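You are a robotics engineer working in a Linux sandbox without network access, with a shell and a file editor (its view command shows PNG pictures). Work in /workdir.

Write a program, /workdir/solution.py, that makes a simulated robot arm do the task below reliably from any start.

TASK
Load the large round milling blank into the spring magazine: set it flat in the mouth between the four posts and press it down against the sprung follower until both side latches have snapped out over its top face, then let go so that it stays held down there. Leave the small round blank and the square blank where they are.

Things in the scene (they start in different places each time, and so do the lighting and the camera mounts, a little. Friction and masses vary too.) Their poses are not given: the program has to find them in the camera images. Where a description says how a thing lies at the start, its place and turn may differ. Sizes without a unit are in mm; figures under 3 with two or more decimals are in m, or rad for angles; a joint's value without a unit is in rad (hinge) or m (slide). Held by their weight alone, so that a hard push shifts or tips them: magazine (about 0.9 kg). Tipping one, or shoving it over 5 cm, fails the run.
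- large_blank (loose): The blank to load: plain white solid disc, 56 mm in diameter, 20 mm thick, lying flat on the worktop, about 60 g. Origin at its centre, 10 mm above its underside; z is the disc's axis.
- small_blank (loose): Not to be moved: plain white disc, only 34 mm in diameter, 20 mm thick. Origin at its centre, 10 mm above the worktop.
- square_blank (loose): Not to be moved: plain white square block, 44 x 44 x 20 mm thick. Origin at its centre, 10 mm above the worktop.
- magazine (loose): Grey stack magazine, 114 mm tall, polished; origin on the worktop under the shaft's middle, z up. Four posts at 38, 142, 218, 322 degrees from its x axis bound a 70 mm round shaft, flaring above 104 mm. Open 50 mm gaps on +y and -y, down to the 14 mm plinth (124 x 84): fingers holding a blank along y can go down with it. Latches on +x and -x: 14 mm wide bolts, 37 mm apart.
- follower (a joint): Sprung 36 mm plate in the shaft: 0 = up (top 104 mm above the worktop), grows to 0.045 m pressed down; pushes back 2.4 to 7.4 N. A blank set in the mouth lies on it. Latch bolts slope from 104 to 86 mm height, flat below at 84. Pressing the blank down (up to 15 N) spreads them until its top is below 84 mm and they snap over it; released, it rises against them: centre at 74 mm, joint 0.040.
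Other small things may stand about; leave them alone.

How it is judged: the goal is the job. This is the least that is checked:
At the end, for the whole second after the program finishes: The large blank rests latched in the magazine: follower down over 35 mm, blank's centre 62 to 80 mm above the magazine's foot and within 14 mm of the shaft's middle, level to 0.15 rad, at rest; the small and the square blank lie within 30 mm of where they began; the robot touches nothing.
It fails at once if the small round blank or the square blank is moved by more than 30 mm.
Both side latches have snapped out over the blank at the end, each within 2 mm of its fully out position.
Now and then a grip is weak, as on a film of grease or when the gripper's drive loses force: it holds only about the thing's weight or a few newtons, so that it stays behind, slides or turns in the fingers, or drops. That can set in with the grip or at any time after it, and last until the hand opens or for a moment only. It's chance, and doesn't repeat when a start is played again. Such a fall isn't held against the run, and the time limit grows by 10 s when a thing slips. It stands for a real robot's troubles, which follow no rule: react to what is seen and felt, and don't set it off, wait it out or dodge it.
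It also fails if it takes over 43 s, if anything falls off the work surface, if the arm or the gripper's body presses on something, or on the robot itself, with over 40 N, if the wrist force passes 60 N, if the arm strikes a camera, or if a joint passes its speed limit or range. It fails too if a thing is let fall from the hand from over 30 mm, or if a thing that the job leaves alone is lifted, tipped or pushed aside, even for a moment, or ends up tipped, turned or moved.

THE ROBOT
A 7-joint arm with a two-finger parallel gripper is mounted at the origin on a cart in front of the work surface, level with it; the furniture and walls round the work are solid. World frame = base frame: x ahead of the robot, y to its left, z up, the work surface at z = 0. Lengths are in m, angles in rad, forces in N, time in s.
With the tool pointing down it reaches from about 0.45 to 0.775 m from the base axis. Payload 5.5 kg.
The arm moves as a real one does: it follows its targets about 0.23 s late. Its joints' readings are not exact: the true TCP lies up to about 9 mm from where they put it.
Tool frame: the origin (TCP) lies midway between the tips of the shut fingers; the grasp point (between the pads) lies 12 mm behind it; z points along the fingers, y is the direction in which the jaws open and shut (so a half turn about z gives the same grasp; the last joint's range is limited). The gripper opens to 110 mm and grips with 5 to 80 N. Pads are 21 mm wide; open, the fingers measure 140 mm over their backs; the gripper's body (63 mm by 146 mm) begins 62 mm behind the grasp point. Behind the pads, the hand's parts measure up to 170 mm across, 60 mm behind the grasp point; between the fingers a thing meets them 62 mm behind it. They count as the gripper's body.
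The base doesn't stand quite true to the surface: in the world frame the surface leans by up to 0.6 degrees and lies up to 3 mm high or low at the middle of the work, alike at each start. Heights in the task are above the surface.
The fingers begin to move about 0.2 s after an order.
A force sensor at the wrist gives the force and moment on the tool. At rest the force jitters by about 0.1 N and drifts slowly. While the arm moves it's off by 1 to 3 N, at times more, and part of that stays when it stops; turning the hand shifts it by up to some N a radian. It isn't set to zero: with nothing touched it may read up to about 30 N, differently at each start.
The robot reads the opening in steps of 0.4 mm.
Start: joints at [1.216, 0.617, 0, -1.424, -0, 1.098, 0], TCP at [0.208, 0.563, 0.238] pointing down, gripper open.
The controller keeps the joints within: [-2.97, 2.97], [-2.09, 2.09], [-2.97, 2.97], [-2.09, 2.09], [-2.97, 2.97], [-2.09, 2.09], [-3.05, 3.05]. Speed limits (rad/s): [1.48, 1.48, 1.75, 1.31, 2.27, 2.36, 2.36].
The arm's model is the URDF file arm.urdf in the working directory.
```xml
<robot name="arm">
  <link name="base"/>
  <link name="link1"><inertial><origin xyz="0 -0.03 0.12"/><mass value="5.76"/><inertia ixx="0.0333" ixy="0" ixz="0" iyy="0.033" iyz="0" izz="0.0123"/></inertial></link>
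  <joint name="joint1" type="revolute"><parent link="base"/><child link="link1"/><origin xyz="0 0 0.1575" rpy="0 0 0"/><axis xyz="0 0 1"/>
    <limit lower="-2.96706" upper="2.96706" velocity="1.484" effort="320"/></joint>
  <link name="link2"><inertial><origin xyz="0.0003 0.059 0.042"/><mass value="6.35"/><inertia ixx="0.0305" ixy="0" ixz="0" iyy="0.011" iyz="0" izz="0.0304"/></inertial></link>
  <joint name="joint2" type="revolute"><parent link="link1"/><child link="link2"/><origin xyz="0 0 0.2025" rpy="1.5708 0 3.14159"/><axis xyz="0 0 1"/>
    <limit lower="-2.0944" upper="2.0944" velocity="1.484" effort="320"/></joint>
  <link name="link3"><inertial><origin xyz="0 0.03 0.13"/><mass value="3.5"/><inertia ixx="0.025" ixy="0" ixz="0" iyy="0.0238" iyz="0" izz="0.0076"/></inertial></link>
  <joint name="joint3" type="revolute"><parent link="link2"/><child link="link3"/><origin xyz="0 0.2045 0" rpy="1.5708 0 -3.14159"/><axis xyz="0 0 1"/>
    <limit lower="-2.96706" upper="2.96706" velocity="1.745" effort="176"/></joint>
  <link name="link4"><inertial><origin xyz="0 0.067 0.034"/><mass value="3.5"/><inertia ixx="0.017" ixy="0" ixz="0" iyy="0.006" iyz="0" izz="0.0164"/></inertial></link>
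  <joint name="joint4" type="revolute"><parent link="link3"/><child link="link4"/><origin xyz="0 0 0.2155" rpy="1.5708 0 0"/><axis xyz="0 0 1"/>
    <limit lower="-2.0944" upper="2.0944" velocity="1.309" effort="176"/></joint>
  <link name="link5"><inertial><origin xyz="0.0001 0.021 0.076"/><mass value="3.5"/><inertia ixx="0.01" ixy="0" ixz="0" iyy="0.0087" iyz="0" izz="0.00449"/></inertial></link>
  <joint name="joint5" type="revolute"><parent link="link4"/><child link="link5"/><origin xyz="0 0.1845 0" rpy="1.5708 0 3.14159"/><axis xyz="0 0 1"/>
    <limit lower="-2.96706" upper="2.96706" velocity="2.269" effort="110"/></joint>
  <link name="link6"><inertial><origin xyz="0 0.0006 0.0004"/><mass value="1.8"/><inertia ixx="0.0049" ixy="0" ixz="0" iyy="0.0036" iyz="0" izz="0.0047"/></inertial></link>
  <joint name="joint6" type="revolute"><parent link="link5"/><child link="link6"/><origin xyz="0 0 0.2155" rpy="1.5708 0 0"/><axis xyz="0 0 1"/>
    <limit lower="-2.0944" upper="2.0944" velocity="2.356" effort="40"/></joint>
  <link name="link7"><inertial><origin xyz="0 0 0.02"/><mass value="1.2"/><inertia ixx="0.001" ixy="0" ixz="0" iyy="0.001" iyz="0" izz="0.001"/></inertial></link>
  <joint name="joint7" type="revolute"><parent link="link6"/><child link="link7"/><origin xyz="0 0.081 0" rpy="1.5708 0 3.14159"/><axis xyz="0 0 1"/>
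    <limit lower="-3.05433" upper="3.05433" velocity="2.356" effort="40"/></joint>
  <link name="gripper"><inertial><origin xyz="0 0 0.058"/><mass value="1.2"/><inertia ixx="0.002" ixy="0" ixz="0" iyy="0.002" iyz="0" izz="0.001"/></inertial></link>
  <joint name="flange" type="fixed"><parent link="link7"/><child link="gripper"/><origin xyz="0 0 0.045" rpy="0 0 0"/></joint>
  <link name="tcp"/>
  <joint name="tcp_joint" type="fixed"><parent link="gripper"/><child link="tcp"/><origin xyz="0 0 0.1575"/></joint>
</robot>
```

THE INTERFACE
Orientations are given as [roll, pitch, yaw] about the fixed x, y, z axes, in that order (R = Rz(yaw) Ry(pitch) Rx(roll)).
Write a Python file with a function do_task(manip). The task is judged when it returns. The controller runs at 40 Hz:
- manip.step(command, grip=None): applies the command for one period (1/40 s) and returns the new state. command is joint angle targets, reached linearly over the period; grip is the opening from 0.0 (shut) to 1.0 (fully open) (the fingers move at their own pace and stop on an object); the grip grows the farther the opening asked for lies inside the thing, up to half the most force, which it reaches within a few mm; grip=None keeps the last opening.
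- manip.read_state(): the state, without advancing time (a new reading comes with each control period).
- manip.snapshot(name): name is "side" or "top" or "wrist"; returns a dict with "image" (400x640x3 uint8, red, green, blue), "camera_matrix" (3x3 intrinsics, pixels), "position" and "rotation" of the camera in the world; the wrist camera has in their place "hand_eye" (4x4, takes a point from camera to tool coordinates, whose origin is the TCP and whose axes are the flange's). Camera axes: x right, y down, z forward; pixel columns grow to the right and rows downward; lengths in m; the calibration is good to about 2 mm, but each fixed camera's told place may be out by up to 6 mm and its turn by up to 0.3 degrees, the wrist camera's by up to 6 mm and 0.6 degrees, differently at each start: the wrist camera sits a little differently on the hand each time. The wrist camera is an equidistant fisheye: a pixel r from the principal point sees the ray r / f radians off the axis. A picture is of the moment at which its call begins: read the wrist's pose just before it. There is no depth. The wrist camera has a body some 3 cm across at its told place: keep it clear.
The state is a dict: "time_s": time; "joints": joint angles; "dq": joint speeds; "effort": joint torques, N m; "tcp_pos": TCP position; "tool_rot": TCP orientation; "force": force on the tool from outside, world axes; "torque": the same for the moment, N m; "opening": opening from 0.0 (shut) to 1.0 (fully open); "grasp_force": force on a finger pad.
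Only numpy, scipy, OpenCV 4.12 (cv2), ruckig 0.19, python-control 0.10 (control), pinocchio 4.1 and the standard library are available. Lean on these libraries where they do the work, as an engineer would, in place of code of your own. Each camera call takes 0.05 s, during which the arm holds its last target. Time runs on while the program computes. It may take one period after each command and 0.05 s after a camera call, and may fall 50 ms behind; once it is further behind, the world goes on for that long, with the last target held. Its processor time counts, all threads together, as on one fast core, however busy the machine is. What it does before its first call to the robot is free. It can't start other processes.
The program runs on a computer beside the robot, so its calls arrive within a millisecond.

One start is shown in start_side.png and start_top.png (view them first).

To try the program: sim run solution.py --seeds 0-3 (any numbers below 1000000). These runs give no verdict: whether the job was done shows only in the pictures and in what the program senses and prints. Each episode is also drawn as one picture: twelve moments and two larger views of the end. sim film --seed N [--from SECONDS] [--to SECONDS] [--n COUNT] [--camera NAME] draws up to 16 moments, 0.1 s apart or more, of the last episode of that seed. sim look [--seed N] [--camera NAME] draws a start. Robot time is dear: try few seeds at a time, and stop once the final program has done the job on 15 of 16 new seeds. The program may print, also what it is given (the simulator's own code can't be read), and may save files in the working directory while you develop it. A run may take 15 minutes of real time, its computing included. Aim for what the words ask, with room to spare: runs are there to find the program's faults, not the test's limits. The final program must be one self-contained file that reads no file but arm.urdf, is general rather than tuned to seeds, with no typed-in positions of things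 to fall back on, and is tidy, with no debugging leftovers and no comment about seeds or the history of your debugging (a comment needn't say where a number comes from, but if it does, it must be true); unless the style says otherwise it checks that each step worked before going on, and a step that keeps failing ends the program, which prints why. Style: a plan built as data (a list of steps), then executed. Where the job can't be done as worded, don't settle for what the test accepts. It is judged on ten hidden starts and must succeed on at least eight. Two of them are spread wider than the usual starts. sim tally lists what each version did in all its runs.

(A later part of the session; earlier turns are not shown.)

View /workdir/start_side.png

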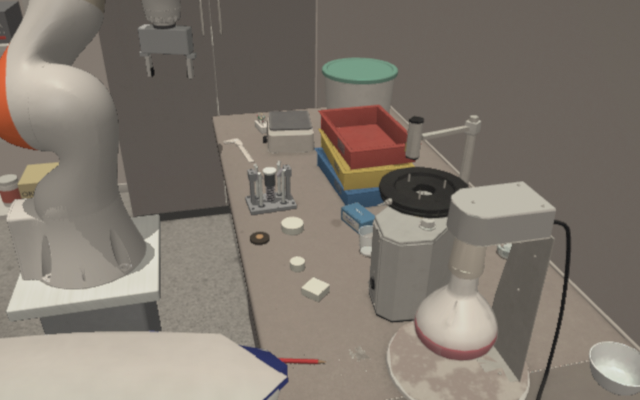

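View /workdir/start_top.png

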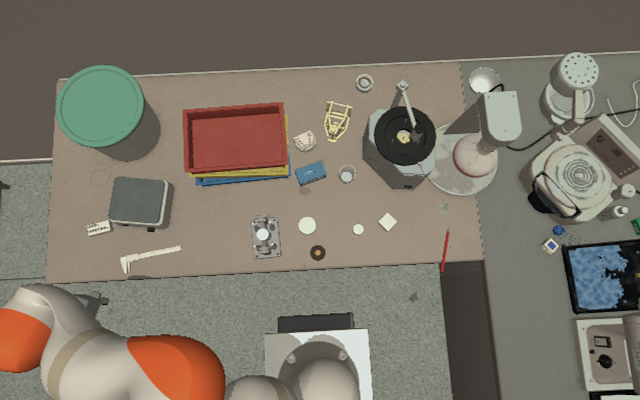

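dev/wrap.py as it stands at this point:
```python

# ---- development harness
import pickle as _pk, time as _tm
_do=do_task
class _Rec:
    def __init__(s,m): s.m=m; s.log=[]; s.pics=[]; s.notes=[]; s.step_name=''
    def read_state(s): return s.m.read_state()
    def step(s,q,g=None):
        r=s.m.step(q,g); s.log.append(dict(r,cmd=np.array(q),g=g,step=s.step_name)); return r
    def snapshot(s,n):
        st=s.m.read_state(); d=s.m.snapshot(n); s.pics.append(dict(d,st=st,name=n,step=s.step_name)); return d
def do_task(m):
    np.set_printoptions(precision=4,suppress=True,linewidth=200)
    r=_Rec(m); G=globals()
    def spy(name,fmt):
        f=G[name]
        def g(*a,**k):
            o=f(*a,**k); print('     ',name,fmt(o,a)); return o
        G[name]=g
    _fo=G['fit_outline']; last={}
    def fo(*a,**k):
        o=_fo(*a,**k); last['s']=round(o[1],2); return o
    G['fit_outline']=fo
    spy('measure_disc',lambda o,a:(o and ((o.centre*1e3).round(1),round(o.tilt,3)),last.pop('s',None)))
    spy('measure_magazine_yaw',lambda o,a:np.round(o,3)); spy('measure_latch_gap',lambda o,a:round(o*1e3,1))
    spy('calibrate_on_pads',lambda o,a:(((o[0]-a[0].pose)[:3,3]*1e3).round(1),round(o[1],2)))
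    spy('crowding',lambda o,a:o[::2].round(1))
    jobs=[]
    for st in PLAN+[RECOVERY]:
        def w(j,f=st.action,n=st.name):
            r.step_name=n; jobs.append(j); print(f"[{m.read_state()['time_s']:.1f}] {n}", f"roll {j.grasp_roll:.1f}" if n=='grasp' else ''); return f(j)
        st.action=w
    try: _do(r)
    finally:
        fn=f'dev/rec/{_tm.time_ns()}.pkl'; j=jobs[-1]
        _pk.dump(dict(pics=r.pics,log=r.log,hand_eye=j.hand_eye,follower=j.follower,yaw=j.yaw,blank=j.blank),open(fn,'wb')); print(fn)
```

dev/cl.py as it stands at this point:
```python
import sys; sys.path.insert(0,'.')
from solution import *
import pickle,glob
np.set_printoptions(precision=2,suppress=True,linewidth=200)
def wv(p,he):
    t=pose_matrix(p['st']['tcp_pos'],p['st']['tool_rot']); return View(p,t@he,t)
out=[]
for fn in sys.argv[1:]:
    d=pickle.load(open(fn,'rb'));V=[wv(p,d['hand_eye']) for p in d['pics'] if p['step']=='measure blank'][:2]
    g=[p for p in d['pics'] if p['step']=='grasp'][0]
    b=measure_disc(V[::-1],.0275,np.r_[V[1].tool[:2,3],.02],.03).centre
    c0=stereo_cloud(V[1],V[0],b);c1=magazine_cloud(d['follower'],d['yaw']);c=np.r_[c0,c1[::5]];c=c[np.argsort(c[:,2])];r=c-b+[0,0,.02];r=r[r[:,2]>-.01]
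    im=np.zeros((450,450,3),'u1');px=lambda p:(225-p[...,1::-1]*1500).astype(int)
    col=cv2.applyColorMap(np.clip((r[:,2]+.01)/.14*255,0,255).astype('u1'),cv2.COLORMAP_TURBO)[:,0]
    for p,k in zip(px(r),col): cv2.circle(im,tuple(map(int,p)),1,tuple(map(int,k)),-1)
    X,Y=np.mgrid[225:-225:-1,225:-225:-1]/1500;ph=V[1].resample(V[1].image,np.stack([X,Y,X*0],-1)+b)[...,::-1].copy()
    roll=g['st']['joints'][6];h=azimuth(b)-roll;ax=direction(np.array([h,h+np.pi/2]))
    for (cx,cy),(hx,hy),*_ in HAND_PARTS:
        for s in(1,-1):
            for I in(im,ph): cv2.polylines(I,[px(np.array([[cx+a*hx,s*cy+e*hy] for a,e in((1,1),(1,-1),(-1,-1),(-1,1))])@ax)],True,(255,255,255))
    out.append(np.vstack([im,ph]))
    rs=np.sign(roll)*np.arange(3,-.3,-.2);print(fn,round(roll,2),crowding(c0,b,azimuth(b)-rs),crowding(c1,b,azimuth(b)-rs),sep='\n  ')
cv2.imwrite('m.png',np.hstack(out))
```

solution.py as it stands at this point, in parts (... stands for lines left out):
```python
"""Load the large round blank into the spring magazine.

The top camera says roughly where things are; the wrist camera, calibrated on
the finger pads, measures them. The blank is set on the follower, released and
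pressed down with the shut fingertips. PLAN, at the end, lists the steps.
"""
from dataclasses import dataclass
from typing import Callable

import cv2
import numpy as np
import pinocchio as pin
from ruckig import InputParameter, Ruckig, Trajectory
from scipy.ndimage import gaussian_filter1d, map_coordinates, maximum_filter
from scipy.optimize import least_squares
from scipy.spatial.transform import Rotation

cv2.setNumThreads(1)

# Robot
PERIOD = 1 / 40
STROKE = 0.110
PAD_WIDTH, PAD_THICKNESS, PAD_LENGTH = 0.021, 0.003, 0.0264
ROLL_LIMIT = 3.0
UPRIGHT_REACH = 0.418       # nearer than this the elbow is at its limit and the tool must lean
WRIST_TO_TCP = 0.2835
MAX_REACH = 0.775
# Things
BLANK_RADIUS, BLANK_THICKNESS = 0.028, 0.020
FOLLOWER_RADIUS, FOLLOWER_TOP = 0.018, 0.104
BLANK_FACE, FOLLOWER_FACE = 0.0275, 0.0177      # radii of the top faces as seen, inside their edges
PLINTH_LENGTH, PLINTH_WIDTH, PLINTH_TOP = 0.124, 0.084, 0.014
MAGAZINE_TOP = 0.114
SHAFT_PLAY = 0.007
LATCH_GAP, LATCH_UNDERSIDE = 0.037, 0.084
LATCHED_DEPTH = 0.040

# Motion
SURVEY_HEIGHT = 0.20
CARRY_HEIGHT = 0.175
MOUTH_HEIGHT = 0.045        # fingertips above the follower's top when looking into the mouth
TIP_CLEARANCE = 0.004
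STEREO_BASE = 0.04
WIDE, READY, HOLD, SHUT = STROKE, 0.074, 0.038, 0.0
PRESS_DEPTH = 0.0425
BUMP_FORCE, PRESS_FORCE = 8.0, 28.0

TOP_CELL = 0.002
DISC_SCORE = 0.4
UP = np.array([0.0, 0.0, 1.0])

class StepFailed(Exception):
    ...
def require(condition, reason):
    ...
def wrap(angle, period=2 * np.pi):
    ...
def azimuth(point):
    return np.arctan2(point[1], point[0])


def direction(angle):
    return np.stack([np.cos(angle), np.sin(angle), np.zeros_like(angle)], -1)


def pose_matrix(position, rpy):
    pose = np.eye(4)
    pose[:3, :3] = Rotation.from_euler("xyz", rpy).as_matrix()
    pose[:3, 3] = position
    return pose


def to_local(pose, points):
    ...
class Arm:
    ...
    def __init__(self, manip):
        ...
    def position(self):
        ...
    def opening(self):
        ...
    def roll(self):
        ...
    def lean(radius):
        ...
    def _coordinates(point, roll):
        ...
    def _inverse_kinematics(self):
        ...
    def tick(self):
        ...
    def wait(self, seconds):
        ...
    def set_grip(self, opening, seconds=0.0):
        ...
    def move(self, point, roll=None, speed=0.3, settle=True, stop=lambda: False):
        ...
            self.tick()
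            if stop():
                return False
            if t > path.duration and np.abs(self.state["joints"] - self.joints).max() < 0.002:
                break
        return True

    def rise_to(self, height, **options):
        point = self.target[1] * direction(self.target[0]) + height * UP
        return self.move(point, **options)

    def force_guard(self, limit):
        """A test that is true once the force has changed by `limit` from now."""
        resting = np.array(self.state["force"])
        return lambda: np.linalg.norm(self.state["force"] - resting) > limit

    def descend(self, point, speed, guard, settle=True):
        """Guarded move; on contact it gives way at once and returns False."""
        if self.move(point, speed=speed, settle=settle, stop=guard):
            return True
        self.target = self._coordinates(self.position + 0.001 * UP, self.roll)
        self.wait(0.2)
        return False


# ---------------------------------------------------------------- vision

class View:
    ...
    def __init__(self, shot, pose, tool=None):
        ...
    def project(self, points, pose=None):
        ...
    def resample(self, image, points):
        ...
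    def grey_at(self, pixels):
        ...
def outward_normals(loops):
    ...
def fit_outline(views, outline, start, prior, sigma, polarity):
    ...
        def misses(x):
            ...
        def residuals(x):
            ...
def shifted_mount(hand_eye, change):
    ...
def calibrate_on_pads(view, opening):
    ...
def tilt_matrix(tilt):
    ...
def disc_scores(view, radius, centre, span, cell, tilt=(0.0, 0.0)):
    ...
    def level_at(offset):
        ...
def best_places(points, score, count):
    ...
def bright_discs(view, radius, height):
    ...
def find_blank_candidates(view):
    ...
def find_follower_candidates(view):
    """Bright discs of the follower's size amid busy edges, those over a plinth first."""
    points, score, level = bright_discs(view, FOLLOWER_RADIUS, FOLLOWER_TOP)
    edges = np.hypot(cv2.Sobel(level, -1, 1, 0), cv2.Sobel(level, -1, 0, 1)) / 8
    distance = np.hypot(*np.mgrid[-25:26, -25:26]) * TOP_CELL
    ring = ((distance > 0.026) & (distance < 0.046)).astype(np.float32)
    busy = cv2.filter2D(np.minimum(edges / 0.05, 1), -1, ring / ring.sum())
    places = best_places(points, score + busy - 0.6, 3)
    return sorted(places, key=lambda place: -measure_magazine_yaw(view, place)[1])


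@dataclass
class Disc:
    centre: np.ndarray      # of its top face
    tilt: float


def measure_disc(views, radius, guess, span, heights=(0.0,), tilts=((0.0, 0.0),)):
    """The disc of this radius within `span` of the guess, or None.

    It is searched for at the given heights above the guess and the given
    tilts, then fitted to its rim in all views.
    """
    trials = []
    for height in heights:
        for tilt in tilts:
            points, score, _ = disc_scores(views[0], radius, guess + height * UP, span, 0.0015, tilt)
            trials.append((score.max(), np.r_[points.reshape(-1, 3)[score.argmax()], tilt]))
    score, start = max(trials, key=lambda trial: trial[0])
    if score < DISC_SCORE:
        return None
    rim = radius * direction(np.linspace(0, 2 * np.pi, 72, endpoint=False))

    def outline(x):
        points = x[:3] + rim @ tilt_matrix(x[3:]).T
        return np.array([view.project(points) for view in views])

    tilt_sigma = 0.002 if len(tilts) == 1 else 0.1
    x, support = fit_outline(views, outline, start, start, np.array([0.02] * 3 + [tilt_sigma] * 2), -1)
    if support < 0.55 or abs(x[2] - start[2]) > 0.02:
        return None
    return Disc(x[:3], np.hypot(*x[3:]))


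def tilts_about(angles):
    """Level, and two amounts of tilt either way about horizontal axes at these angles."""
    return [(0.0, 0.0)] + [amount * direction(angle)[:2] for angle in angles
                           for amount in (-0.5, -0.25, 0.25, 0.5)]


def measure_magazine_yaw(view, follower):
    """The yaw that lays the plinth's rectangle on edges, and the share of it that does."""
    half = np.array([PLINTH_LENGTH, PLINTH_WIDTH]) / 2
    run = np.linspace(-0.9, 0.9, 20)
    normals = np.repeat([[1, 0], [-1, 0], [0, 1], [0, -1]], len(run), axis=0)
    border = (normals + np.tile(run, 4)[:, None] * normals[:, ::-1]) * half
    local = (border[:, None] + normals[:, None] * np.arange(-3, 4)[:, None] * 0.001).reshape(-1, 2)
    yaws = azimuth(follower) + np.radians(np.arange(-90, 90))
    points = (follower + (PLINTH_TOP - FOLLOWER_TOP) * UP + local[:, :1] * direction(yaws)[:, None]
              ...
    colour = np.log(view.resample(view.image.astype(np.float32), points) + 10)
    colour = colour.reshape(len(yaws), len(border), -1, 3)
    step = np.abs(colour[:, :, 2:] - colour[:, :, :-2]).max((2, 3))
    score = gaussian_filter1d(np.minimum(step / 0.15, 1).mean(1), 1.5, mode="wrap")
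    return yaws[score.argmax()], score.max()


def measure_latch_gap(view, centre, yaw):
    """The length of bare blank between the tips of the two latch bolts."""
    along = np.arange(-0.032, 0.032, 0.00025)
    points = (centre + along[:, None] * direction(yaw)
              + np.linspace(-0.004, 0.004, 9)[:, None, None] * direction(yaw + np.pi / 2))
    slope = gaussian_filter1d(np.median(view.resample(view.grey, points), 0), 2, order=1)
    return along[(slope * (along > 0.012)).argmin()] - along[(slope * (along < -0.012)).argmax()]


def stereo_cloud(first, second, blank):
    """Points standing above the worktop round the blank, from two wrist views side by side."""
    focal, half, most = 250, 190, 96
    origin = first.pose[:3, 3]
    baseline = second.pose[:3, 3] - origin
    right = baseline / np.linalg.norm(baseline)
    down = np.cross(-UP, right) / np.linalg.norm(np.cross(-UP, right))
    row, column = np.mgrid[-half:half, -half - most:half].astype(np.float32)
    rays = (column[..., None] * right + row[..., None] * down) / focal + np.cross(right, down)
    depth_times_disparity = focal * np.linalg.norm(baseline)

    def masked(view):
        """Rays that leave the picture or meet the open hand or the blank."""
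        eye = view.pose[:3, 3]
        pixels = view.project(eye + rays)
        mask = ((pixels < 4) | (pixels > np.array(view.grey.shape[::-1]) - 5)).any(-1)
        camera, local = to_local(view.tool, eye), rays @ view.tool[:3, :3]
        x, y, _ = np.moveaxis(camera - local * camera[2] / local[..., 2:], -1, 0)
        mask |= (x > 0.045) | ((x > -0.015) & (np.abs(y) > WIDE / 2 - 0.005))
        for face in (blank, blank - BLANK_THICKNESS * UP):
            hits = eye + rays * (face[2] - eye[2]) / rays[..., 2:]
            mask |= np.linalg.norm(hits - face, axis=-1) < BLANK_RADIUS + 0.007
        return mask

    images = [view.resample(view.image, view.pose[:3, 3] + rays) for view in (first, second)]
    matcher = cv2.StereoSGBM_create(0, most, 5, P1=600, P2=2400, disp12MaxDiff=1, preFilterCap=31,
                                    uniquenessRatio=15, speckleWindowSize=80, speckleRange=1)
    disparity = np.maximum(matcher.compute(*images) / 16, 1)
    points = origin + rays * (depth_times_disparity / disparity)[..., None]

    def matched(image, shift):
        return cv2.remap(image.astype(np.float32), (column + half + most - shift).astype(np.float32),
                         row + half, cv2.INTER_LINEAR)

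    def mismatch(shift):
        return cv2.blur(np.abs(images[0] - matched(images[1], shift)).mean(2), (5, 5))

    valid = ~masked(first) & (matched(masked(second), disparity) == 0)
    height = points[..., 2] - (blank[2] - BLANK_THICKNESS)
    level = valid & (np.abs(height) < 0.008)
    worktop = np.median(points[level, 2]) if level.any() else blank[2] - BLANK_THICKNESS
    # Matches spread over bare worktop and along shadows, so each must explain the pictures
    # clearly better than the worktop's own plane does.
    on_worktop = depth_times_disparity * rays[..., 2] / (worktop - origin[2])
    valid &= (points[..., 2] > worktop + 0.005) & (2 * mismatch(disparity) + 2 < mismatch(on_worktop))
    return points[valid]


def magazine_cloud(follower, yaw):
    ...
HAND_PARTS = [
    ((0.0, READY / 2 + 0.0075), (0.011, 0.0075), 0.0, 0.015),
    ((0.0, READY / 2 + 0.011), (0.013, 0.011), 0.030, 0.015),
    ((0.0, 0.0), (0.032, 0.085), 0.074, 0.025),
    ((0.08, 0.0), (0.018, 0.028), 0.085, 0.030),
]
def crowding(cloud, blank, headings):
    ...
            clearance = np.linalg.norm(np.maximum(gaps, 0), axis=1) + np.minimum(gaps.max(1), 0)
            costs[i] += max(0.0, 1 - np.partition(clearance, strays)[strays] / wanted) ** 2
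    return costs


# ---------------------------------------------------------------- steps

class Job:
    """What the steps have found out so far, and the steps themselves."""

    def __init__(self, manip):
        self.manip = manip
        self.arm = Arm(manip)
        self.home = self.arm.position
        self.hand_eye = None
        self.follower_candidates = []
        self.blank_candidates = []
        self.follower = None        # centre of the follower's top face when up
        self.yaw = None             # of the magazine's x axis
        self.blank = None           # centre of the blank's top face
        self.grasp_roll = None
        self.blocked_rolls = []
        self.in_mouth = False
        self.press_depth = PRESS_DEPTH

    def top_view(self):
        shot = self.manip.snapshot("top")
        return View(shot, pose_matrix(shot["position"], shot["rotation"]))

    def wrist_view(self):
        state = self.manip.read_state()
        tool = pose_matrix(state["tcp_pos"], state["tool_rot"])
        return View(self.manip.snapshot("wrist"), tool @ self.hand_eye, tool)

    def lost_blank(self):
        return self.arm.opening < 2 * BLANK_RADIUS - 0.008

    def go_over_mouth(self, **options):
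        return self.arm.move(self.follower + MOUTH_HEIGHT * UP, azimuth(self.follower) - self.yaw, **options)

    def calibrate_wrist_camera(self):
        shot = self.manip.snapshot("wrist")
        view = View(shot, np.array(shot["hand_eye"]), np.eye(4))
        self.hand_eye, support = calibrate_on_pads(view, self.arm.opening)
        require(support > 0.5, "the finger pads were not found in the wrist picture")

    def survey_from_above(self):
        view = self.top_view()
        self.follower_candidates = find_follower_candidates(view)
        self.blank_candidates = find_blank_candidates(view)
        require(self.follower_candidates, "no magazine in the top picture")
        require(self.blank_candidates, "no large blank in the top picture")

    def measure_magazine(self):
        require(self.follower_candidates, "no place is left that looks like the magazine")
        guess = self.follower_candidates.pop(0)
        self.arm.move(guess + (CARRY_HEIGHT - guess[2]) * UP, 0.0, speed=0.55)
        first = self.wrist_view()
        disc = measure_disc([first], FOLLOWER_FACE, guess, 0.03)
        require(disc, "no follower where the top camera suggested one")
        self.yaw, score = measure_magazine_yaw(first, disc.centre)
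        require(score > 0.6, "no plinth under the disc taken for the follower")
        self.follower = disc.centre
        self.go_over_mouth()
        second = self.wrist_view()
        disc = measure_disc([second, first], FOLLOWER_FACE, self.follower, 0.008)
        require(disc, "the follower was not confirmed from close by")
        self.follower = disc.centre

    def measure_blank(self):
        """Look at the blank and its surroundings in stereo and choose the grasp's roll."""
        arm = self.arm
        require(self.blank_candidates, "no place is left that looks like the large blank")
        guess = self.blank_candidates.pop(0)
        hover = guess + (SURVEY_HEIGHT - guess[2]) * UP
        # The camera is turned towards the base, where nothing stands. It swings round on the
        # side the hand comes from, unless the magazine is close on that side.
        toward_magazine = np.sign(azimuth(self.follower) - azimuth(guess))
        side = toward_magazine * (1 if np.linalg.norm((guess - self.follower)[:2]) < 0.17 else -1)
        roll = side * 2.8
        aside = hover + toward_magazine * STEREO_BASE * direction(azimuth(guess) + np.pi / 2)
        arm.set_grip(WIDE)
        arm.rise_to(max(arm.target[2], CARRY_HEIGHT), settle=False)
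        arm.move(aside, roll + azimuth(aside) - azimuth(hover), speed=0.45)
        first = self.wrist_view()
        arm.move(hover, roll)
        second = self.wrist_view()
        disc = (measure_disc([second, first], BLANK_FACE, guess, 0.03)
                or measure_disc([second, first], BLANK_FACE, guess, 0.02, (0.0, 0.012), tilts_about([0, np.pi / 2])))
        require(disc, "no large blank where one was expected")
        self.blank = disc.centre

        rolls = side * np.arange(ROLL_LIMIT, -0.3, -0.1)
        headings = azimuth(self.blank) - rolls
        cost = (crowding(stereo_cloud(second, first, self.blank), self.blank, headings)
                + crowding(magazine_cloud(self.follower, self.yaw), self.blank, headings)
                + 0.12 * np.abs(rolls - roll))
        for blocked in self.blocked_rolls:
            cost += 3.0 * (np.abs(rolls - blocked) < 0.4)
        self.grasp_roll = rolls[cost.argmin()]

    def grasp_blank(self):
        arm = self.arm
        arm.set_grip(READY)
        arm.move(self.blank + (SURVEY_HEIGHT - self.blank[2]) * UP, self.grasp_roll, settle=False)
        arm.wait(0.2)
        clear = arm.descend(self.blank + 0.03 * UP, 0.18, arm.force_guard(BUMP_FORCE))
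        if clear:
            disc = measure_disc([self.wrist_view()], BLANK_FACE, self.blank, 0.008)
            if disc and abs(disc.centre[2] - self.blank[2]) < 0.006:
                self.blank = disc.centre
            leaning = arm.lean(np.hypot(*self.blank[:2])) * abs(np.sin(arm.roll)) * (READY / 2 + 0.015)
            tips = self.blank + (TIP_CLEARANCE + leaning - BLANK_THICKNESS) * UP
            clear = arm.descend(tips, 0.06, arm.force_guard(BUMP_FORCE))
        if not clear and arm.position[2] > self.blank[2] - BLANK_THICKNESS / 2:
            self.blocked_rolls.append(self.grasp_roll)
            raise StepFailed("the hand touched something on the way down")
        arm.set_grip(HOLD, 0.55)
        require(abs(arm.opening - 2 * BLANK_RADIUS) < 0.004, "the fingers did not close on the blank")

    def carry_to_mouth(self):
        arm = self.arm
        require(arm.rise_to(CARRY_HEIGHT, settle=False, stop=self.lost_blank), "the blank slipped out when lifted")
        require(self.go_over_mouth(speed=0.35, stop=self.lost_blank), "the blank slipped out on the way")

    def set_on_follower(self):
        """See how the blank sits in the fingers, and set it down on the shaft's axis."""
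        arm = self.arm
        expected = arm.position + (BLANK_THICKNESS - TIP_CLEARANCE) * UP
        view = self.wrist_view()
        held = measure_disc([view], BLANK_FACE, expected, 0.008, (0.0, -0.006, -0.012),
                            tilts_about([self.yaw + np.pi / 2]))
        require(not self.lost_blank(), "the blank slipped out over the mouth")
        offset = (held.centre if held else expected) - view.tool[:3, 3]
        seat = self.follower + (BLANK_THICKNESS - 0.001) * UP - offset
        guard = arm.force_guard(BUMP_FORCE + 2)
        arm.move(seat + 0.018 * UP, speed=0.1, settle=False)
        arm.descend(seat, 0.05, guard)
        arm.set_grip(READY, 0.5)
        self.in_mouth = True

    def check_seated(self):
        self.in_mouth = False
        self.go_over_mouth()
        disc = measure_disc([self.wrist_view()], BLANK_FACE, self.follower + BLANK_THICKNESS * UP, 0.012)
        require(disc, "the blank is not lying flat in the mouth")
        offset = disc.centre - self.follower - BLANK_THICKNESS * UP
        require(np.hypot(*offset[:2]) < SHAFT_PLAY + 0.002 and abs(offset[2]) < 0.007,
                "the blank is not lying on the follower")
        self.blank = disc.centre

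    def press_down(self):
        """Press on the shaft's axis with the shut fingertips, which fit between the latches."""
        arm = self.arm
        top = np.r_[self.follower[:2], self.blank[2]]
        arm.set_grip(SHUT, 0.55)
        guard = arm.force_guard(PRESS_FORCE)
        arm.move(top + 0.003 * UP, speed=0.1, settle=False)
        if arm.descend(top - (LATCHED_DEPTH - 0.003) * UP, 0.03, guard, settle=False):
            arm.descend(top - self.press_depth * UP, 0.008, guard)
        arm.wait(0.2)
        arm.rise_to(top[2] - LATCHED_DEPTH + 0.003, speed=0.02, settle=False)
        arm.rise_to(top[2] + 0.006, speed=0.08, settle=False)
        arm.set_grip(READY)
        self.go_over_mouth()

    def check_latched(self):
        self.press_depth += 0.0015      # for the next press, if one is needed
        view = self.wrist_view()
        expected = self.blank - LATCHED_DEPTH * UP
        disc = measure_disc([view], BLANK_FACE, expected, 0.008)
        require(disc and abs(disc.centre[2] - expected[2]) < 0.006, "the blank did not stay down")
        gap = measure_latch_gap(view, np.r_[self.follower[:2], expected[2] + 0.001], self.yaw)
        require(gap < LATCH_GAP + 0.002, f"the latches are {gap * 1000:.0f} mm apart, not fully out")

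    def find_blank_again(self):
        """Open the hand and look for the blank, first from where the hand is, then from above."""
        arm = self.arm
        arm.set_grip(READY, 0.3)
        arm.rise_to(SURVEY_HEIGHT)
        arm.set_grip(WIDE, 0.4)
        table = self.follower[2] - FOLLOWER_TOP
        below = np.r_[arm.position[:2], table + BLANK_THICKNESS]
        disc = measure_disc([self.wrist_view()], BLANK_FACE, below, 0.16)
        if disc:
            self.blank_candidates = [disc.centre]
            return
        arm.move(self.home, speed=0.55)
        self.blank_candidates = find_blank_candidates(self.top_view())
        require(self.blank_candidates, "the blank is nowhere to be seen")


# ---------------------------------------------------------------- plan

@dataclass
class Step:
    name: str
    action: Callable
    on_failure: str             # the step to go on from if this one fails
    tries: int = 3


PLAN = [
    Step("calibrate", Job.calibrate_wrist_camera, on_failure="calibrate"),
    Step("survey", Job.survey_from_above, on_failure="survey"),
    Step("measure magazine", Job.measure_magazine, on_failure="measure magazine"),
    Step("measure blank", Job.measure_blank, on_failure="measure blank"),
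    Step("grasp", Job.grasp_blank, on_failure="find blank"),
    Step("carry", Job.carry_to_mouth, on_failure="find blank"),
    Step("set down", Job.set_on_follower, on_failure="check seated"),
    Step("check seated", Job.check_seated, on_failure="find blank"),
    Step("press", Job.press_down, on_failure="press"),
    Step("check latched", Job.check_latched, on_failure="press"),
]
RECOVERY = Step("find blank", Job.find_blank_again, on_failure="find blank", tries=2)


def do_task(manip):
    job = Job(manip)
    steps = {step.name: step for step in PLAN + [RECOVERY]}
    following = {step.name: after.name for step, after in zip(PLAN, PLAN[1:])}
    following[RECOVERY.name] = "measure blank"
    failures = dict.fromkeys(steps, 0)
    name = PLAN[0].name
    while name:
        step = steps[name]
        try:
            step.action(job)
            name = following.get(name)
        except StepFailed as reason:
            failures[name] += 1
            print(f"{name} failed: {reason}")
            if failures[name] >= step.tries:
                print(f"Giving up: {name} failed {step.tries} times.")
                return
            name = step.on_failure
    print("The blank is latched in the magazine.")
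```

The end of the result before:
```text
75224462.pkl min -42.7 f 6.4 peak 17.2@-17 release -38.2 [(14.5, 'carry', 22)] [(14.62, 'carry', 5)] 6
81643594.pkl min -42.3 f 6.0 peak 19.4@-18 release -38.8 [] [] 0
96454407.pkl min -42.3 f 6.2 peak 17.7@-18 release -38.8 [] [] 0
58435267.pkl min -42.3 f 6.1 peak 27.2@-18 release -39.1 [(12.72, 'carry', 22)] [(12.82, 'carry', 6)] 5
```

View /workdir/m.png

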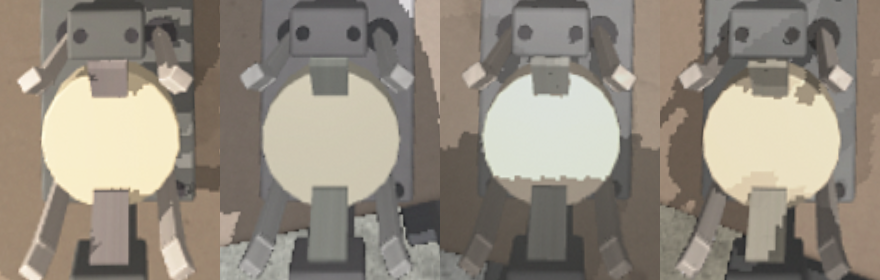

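```bash
cd /workdir; python3 - <<'E'
s=open('solution.py').read()
def rep(a,b):
    global s
    assert s.count(a)==1,(a,s.count(a)); s=s.replace(a,b)
def between(a,b,new):
    global s
    i=s.index(a); j=s.index(b,i); s=s[:i]+new+s[j:]
rep("from dataclasses import dataclass\n","from collections import deque\nfrom dataclasses import dataclass\n")
rep("LATCH_GAP, LATCH_UNDERSIDE = 0.037, 0.084","LATCH_GAP = 0.037")
rep("TIP_CLEARANCE = 0.004","TURNING_RADIUS = 0.45       # this near the base the camera can swing all the way round\nTIP_CLEARANCE = 0.004")
rep("PRESS_DEPTH = 0.0425","PRESS_DEPTH = 0.042"); rep("8.0, 28.0","8.0, 22.0")
between('    def force_guard','    def descend','''    def force_guard(self, limit):
        """A test that is true once the force has changed by `limit` from now, for two readings."""
        resting = np.array(self.state["force"])
        recent = deque([0.0], maxlen=2)

        def exceeded():
            recent.append(np.linalg.norm(self.state["force"] - resting))
            return min(recent) > limit
        return exceeded

''')
rep('''    def rise_to(self, height, **options):
        point = self.target[1] * direction(self.target[0]) + height * UP
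        return self.move(point, **options)
''','''    def rise_to(self, height, **options):
        return self.move(self.target[1] * direction(self.target[0]) + height * UP, **options)

    def turn_to(self, roll):
        """If the camera would pass the outer side on its way to `roll`, turn it near the base."""
        if roll * self.roll < 0 and abs(self.roll) > 1.0 and self.target[1] > TURNING_RADIUS:
            near = TURNING_RADIUS * direction(self.target[0]) + self.target[2] * UP
            self.move(near, np.sign(self.roll) * min(abs(self.roll), 1.5), settle=False)
            self.move(near, np.sign(roll) * min(abs(roll), 1.5), settle=False)
''')
between('def measure_latch_gap','def stereo_cloud','''def latch_tip_contrast(view, centre, yaw):
    """For each latch, the sharpest step in colour where its tip lies when fully out."""
    along = LATCH_GAP / 2 + np.arange(-0.0025, 0.0026, 0.0005)
    across = np.linspace(-0.004, 0.004, 9)[:, None, None] * direction(yaw + np.pi / 2)
    contrasts = []
    for side in (-1, 1):
        points = centre + side * along[:, None] * direction(yaw) + across
        colour = np.log(view.resample(view.image.astype(np.float32), points) + 10)
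        contrasts.append(np.median(np.abs(colour[:, 3:] - colour[:, :-3]).max((1, 2))))
    return contrasts


''')
rep('''    """Points standing above the worktop round the blank, from two wrist views side by side."""''','''    """Match two wrist views taken side by side over the blank.

    Returns the points that stand above the worktop, and all points that lie low.
    """''')
rep('''    valid &= (points[..., 2] > worktop + 0.005) & (2 * mismatch(disparity) + 2 < mismatch(on_worktop))
    return points[valid]
''','''    standing = (points[..., 2] > worktop + 0.005) & (2 * mismatch(disparity) + 2 < mismatch(on_worktop))
    return points[valid & standing], points[valid & (height > -0.008) & (height < 0.045)]


def bulky_cloud(top, low, blank):
    """Outlines of wide patches that are neither worktop-coloured from above nor measured as low.

    Stereo finds little on the plain walls of a big thing, so these count as tall.
    """
    cell, count = 0.003, 60
    local = np.mgrid[-count:count + 1, -count:count + 1].transpose(1, 2, 0) * cell
    ground = blank + np.dstack([local, np.full(local.shape[:2], -BLANK_THICKNESS)])
    index = np.rint((low - blank)[:, :2] / cell).astype(int)
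    measured = np.zeros(local.shape[:2], bool)
    measured[tuple(index[(np.abs(index) <= count).all(1)].T + count)] = True
    if not measured.any():
        return np.empty((0, 3))
    colour = np.log(top.resample(top.image.astype(np.float32), ground) + 10)
    foreign = np.abs(colour - np.median(colour[measured], 0)).max(2) > 0.1
    foreign &= np.linalg.norm(local, axis=2) > BLANK_RADIUS + 0.012
    patches = binary_opening(foreign & ~measured, np.ones((3, 3)), iterations=5)
    patches = binary_dilation(patches, iterations=6, mask=foreign)
    return ground[patches & ~binary_erosion(patches, iterations=3)] + 0.2 * UP
''')
rep("from scipy.ndimage import gaussian_filter1d, map_coordinates, maximum_filter","from scipy.ndimage import (binary_dilation, binary_erosion, binary_opening, gaussian_filter1d,\n                           map_coordinates, maximum_filter)")
between('class Job:','# ---------------------------------------------------------------- plan','''class Job:
    """What the steps have found out so far, and the steps themselves."""

    def __init__(self, manip):
        self.manip = manip
        self.arm = Arm(manip)
        self.home = self.arm.position
        self.hand_eye = None
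        self.top = None             # the top view from before the arm came into it
        self.follower_candidates = []
        self.blank_candidates = []
        self.follower = None        # centre of the follower's top face when up
        self.yaw = None             # of the magazine's x axis
        self.blank = None           # centre of the blank's top face
        self.grasp_roll = None
        self.blocked_rolls = []
        self.press_depth = PRESS_DEPTH

    def top_view(self):
        shot = self.manip.snapshot("top")
        return View(shot, pose_matrix(shot["position"], shot["rotation"]))

    def wrist_view(self):
        state = self.manip.read_state()
        tool = pose_matrix(state["tcp_pos"], state["tool_rot"])
        return View(self.manip.snapshot("wrist"), tool @ self.hand_eye, tool)

    def lost_blank(self):
        return self.arm.opening < 2 * BLANK_RADIUS - 0.008

    @property
    def mouth_roll(self):
        """The roll that puts the fingers in the magazine's open gaps."""
        return azimuth(self.follower) - self.yaw

    def go_over_mouth(self, **options):
        return self.arm.move(self.follower + MOUTH_HEIGHT * UP, self.mouth_roll, **options)

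    def calibrate_wrist_camera(self):
        shot = self.manip.snapshot("wrist")
        view = View(shot, np.array(shot["hand_eye"]), np.eye(4))
        self.hand_eye, support = calibrate_on_pads(view, self.arm.opening)
        require(support > 0.5, "the finger pads were not found in the wrist picture")

    def survey_from_above(self):
        self.top = self.top_view()
        self.follower_candidates = find_follower_candidates(self.top)
        self.blank_candidates = find_blank_candidates(self.top)
        require(self.follower_candidates, "no magazine in the top picture")
        require(self.blank_candidates, "no large blank in the top picture")

    def measure_magazine(self):
        require(self.follower_candidates, "no place is left that looks like the magazine")
        guess = self.follower_candidates.pop(0)
        self.arm.move(at_height(guess, CARRY_HEIGHT), 0.0, speed=0.55)
        first = self.wrist_view()
        disc = measure_disc([first], FOLLOWER_FACE, guess, 0.03)
        require(disc, "no follower where the top camera suggested one")
        self.yaw, score = measure_magazine_yaw(first, disc.centre)
        require(score > 0.55, "no plinth under the disc taken for the follower")
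        self.follower = disc.centre
        self.go_over_mouth()
        closer = measure_disc([self.wrist_view(), first], FOLLOWER_FACE, self.follower, 0.008)
        self.follower = (closer or disc).centre
        self.top.pose[:3, 3] += self.follower - guess       # brings the top view in line with the arm

    def measure_blank(self):
        """Look at the blank and its surroundings in stereo and choose the grasp's roll."""
        arm = self.arm
        require(self.blank_candidates, "no place is left that looks like the large blank")
        guess = self.blank_candidates.pop(0)
        # The camera is turned towards the base, where nothing stands, by way of the side
        # facing away from the magazine.
        side = 1.0 if azimuth(self.follower) > azimuth(guess) else -1.0
        roll = 2.8 * (np.sign(arm.roll) if abs(arm.roll) > 1.5 else side)
        hover = at_height(guess, SURVEY_HEIGHT)
        aside = hover + side * STEREO_BASE * direction(azimuth(guess) + np.pi / 2)
        arm.set_grip(WIDE)
        arm.rise_to(max(arm.target[2], CARRY_HEIGHT), settle=False)
        arm.move(aside, roll + azimuth(aside) - azimuth(hover), speed=0.45)
        first = self.wrist_view()
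        arm.move(hover, roll)
        views = [self.wrist_view(), first]
        disc = (measure_disc(views, BLANK_FACE, guess, 0.03)
                or measure_disc(views, BLANK_FACE, guess, 0.02, (0.0, 0.012), tilts_about(0.0, np.pi / 2)))
        require(disc, "no large blank where one was expected")
        self.blank = disc.centre

        standing, low = stereo_cloud(*views, self.blank)
        bulky = bulky_cloud(self.top, low, self.blank)
        bulky = bulky[np.linalg.norm((bulky - self.follower)[:, :2], axis=1) > 0.11]
        rolls = np.linspace(-ROLL_LIMIT, ROLL_LIMIT, 61)
        cost = sum(crowding(cloud, self.blank, azimuth(self.blank) - rolls)
                   for cloud in (standing, bulky, magazine_cloud(self.follower, self.yaw)))
        cost += 0.15 * np.abs(np.abs(rolls) - 2.6) + 0.4 * (rolls * roll < 0)
        for blocked in self.blocked_rolls:
            cost += 3.0 * (np.abs(rolls - blocked) < 0.4)
        self.grasp_roll = rolls[cost.argmin()]

    def grasp_blank(self):
        arm = self.arm
        arm.set_grip(READY)
        arm.turn_to(self.grasp_roll)
        arm.move(at_height(self.blank, SURVEY_HEIGHT), self.grasp_roll)
        clear = arm.descend(self.blank + 0.03 * UP, 0.18, arm.force_guard(BUMP_FORCE))
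        if clear:
            disc = measure_disc([self.wrist_view()], BLANK_FACE, self.blank, 0.008)
            if disc and abs(disc.centre[2] - self.blank[2]) < 0.006:
                self.blank = disc.centre
            dip = arm.lean(np.hypot(*self.blank[:2])) * abs(np.sin(arm.roll)) * (READY / 2 + 0.015)
            tips = self.blank + (TIP_CLEARANCE + dip - BLANK_THICKNESS) * UP
            clear = arm.descend(tips, 0.06, arm.force_guard(BUMP_FORCE))
        if not clear and arm.position[2] > self.blank[2] - BLANK_THICKNESS / 2:
            self.blocked_rolls.append(self.grasp_roll)
            raise StepFailed("the hand touched something on the way down")
        arm.set_grip(HOLD, 0.45)
        require(abs(arm.opening - 2 * BLANK_RADIUS) < 0.005, "the fingers did not close on the blank")

    def carry_to_mouth(self):
        lifted = self.arm.rise_to(CARRY_HEIGHT, settle=False, stop=self.lost_blank)
        require(lifted, "the blank slipped out when lifted")
        require(self.go_over_mouth(speed=0.35, stop=self.lost_blank), "the blank slipped out on the way")

    def set_on_follower(self):
        """See how the blank sits in the fingers, and set it down on the shaft's axis."""
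        arm = self.arm
        view = self.wrist_view()
        expected = view.tool[:3, 3] + (BLANK_THICKNESS - TIP_CLEARANCE) * UP
        held = (measure_disc([view], BLANK_FACE, expected, 0.008, (0.0, -0.006, -0.012))
                or measure_disc([view], BLANK_FACE, expected, 0.012, (0.0, -0.006, -0.012),
                                tilts_about(self.yaw + np.pi / 2)))
        offset = (held.centre if held else expected) - view.tool[:3, 3]
        seat = self.follower + (BLANK_THICKNESS - 0.001) * UP - offset
        bumped = arm.force_guard(BUMP_FORCE)
        arm.descend(seat, 0.06, lambda: bumped() or self.lost_blank())
        arm.set_grip(READY, 0.45)
        require(arm.opening > 2 * BLANK_RADIUS + 0.008, "the fingers did not open")

    def check_seated(self):
        self.go_over_mouth()
        expected = self.follower + BLANK_THICKNESS * UP
        disc = measure_disc([self.wrist_view()], BLANK_FACE, expected, 0.012)
        require(disc and is_seated(disc, expected), "the blank is not lying flat on the follower")
        self.blank = disc.centre

    def press_down(self):
        """Press on the shaft's axis with the shut fingertips, which fit between the latches."""
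        arm = self.arm
        top = at_height(self.follower, self.blank[2])
        arm.set_grip(SHUT, 0.55)
        require(arm.opening < 0.01, "the fingers did not shut")
        guard = arm.force_guard(PRESS_FORCE)
        if (arm.descend(top + 0.003 * UP, 0.1, guard, settle=False)
                and arm.descend(top - (LATCHED_DEPTH - 0.002) * UP, 0.022, guard, settle=False)):
            arm.descend(top - self.press_depth * UP, 0.008, guard)
        arm.wait(0.2)
        arm.rise_to(top[2] - LATCHED_DEPTH + 0.003, speed=0.02, settle=False)
        arm.rise_to(top[2] + 0.008, speed=0.08, settle=False)
        arm.set_grip(READY)
        self.go_over_mouth()
        self.press_depth += 0.001       # a further press, if one is needed, goes deeper

    def check_latched(self):
        view = self.wrist_view()
        expected = self.blank - LATCHED_DEPTH * UP
        disc = measure_disc([view], BLANK_FACE, expected, 0.008)
        require(disc and abs(disc.centre[2] - expected[2]) < 0.006, "the blank did not stay down")
        contrasts = latch_tip_contrast(view, at_height(self.follower, expected[2] + 0.001), self.yaw)
        require(min(contrasts) > 0.05, "a latch is not fully out")

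    def find_blank_again(self):
        """Open the hand, look for the blank and return the name of the step to go on from."""
        arm = self.arm
        arm.set_grip(READY, 0.3)
        arm.rise_to(SURVEY_HEIGHT, settle=False)
        arm.set_grip(WIDE, 0.6)
        view = self.wrist_view()
        seat = self.follower + BLANK_THICKNESS * UP
        disc = measure_disc([view], BLANK_FACE, at_height(arm.position, seat[2] - FOLLOWER_TOP), 0.16)
        if disc and disc.support > 0.7:
            self.blank_candidates = [disc.centre]
            return "measure blank"

        arm.move(at_height(seat, CARRY_HEIGHT), self.mouth_roll)
        view = self.wrist_view()
        disc = measure_disc([view], BLANK_FACE, seat, 0.045, (0.0, 0.01), tilts_about(0.0, np.pi / 2))
        if disc and is_seated(disc, seat):
            return "check seated"
        if disc:
            self.blank, self.grasp_roll = disc.centre, self.mouth_roll
            return "grasp"
        disc = measure_disc([view], BLANK_FACE, seat - FOLLOWER_TOP * UP, 0.13, (0.004,), tilts_about(self.yaw))
        if disc:
            self.blank_candidates = [disc.centre]
            return "measure blank"

        arm.move(self.home, speed=0.55)
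        self.blank_candidates = find_blank_candidates(self.top_view())
        require(self.blank_candidates, "the blank is nowhere to be seen")
        return "measure blank"


''')
rep('''def pose_matrix(''','''def at_height(point, height):
    return np.r_[point[:2], height]


def pose_matrix(''')
rep("    tilt: float\n","    tilt: float\n    support: float          # the share of its rim that was seen\n")
rep("np.hypot(*x[3:]))","np.hypot(*x[3:]), support)")
rep('''def tilts_about(angles):''','''def is_seated(disc, seat):
    offset = disc.centre - seat
    return np.hypot(*offset[:2]) < SHAFT_PLAY + 0.002 and abs(offset[2]) < 0.005 and disc.tilt < 0.12


def tilts_about(*angles):''')
s=s[:s.index('@dataclass\nclass Step')]+'''@dataclass
class Step:
    name: str
    action: Callable            # may return the name of the step to go on from
    on_failure: str             # the step to go on from if this one fails
    tries: int = 3


PLAN = [
    Step("calibrate", Job.calibrate_wrist_camera, on_failure="calibrate"),
    Step("survey", Job.survey_from_above, on_failure="survey"),
    Step("measure magazine", Job.measure_magazine, on_failure="measure magazine"),
    Step("measure blank", Job.measure_blank, on_failure="find blank"),
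    Step("grasp", Job.grasp_blank, on_failure="find blank"),
    Step("carry", Job.carry_to_mouth, on_failure="find blank", tries=4),
    Step("set down", Job.set_on_follower, on_failure="find blank"),
    Step("check seated", Job.check_seated, on_failure="find blank"),
    Step("press", Job.press_down, on_failure="press"),
    Step("check latched", Job.check_latched, on_failure="press"),
]
RECOVERY = [Step("find blank", Job.find_blank_again, on_failure="find blank", tries=2)]


def do_task(manip):
    job = Job(manip)
    steps = {step.name: step for step in PLAN + RECOVERY}
    following = {step.name: after.name for step, after in zip(PLAN, PLAN[1:])}
    failures = dict.fromkeys(steps, 0)
    name = PLAN[0].name
    while name:
        step = steps[name]
        try:
            name = step.action(job) or following.get(name)
        except StepFailed as reason:
            failures[name] += 1
            print(f"{name} failed: {reason}")
            if failures[name] >= step.tries:
                print(f"Giving up: {name} failed {step.tries} times.")
                return
            name = step.on_failure
    print("The blank is latched in the magazine.")
'''
rep('''        require(disc, "no large blank where one was expected")
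''','''        if not disc and self.blank_candidates:
            return "measure blank"
        require(disc, "no large blank where one was expected")
''')
rep('''        require(self.blank_candidates, "no place is left that looks like the large blank")
''','')
open('solution.py','w').write(s)

s=open('dev/wrap.py').read()
rep("spy('measure_latch_gap',lambda o,a:round(o*1e3,1))","spy('latch_tip_contrast',lambda o,a:np.round(o,2))")
rep("PLAN+[RECOVERY]","PLAN+RECOVERY"); rep("spy('crowding',lambda o,a:o[::2].round(1))","")
rep("; spy('latch",  "\n    spy('latch"); rep("spy('measure_magazine_yaw',lambda o,a:np.round(o,3))","")
rep("(o and ((o.centre*1e3).round(1),round(o.tilt,3)),last.pop('s',None))","f\"{o and (o.centre*1e3).round(1)} tilt {o and round(o.tilt,2)} sup {last.pop('s',None)}\"")
rep("blank=j.blank)","blank=j.blank,top=j.top.pose)")
open('dev/wrap.py','w').write(s)
s=open('dev/cl.py').read()
rep("c0=stereo_cloud(V[1],V[0],b);","c0,low=stereo_cloud(V[1],V[0],b);tp=d['pics'][1];top=View(tp,pose_matrix(tp['position'],tp['rotation']));top.pose[:3,3]+=d['follower']-find_follower_candidates(top)[0];c2=bulky_cloud(top,low,b);c2=c2[np.linalg.norm((c2-d['follower'])[:,:2],axis=1)>.11];")
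rep("np.r_[c0,c1[::5]]","np.r_[c0,c1[::5],c2]")
s=s[:s.index("    rs=np.sign")]+'''    print(fn[-12:],round(roll,2),[crowding(k,b,[h]).round(2) for k in(c0,c1,c2)])
while len(out)>4 and len(out)%4: out.append(out[0]*0)
cv2.imwrite('m.png',np.vstack([np.hstack(out[i:i+4]) for i in range(0,len(out),4)]))
'''
open('dev/cl.py','w').write(s)
E
python3 dev/cl.py dev/rec/*
```

View /workdir/m.png

```text
75224462.pkl 2.9 [array([0.31]), array([0.75]), array([0.])]
81643594.pkl -2.8 [array([0.4]), array([0.]), array([0.])]
96454407.pkl -2.3 [array([0.09]), array([0.]), array([0.])]
58435267.pkl 2.2 [array([0.]), array([0.]), array([0.])]
```

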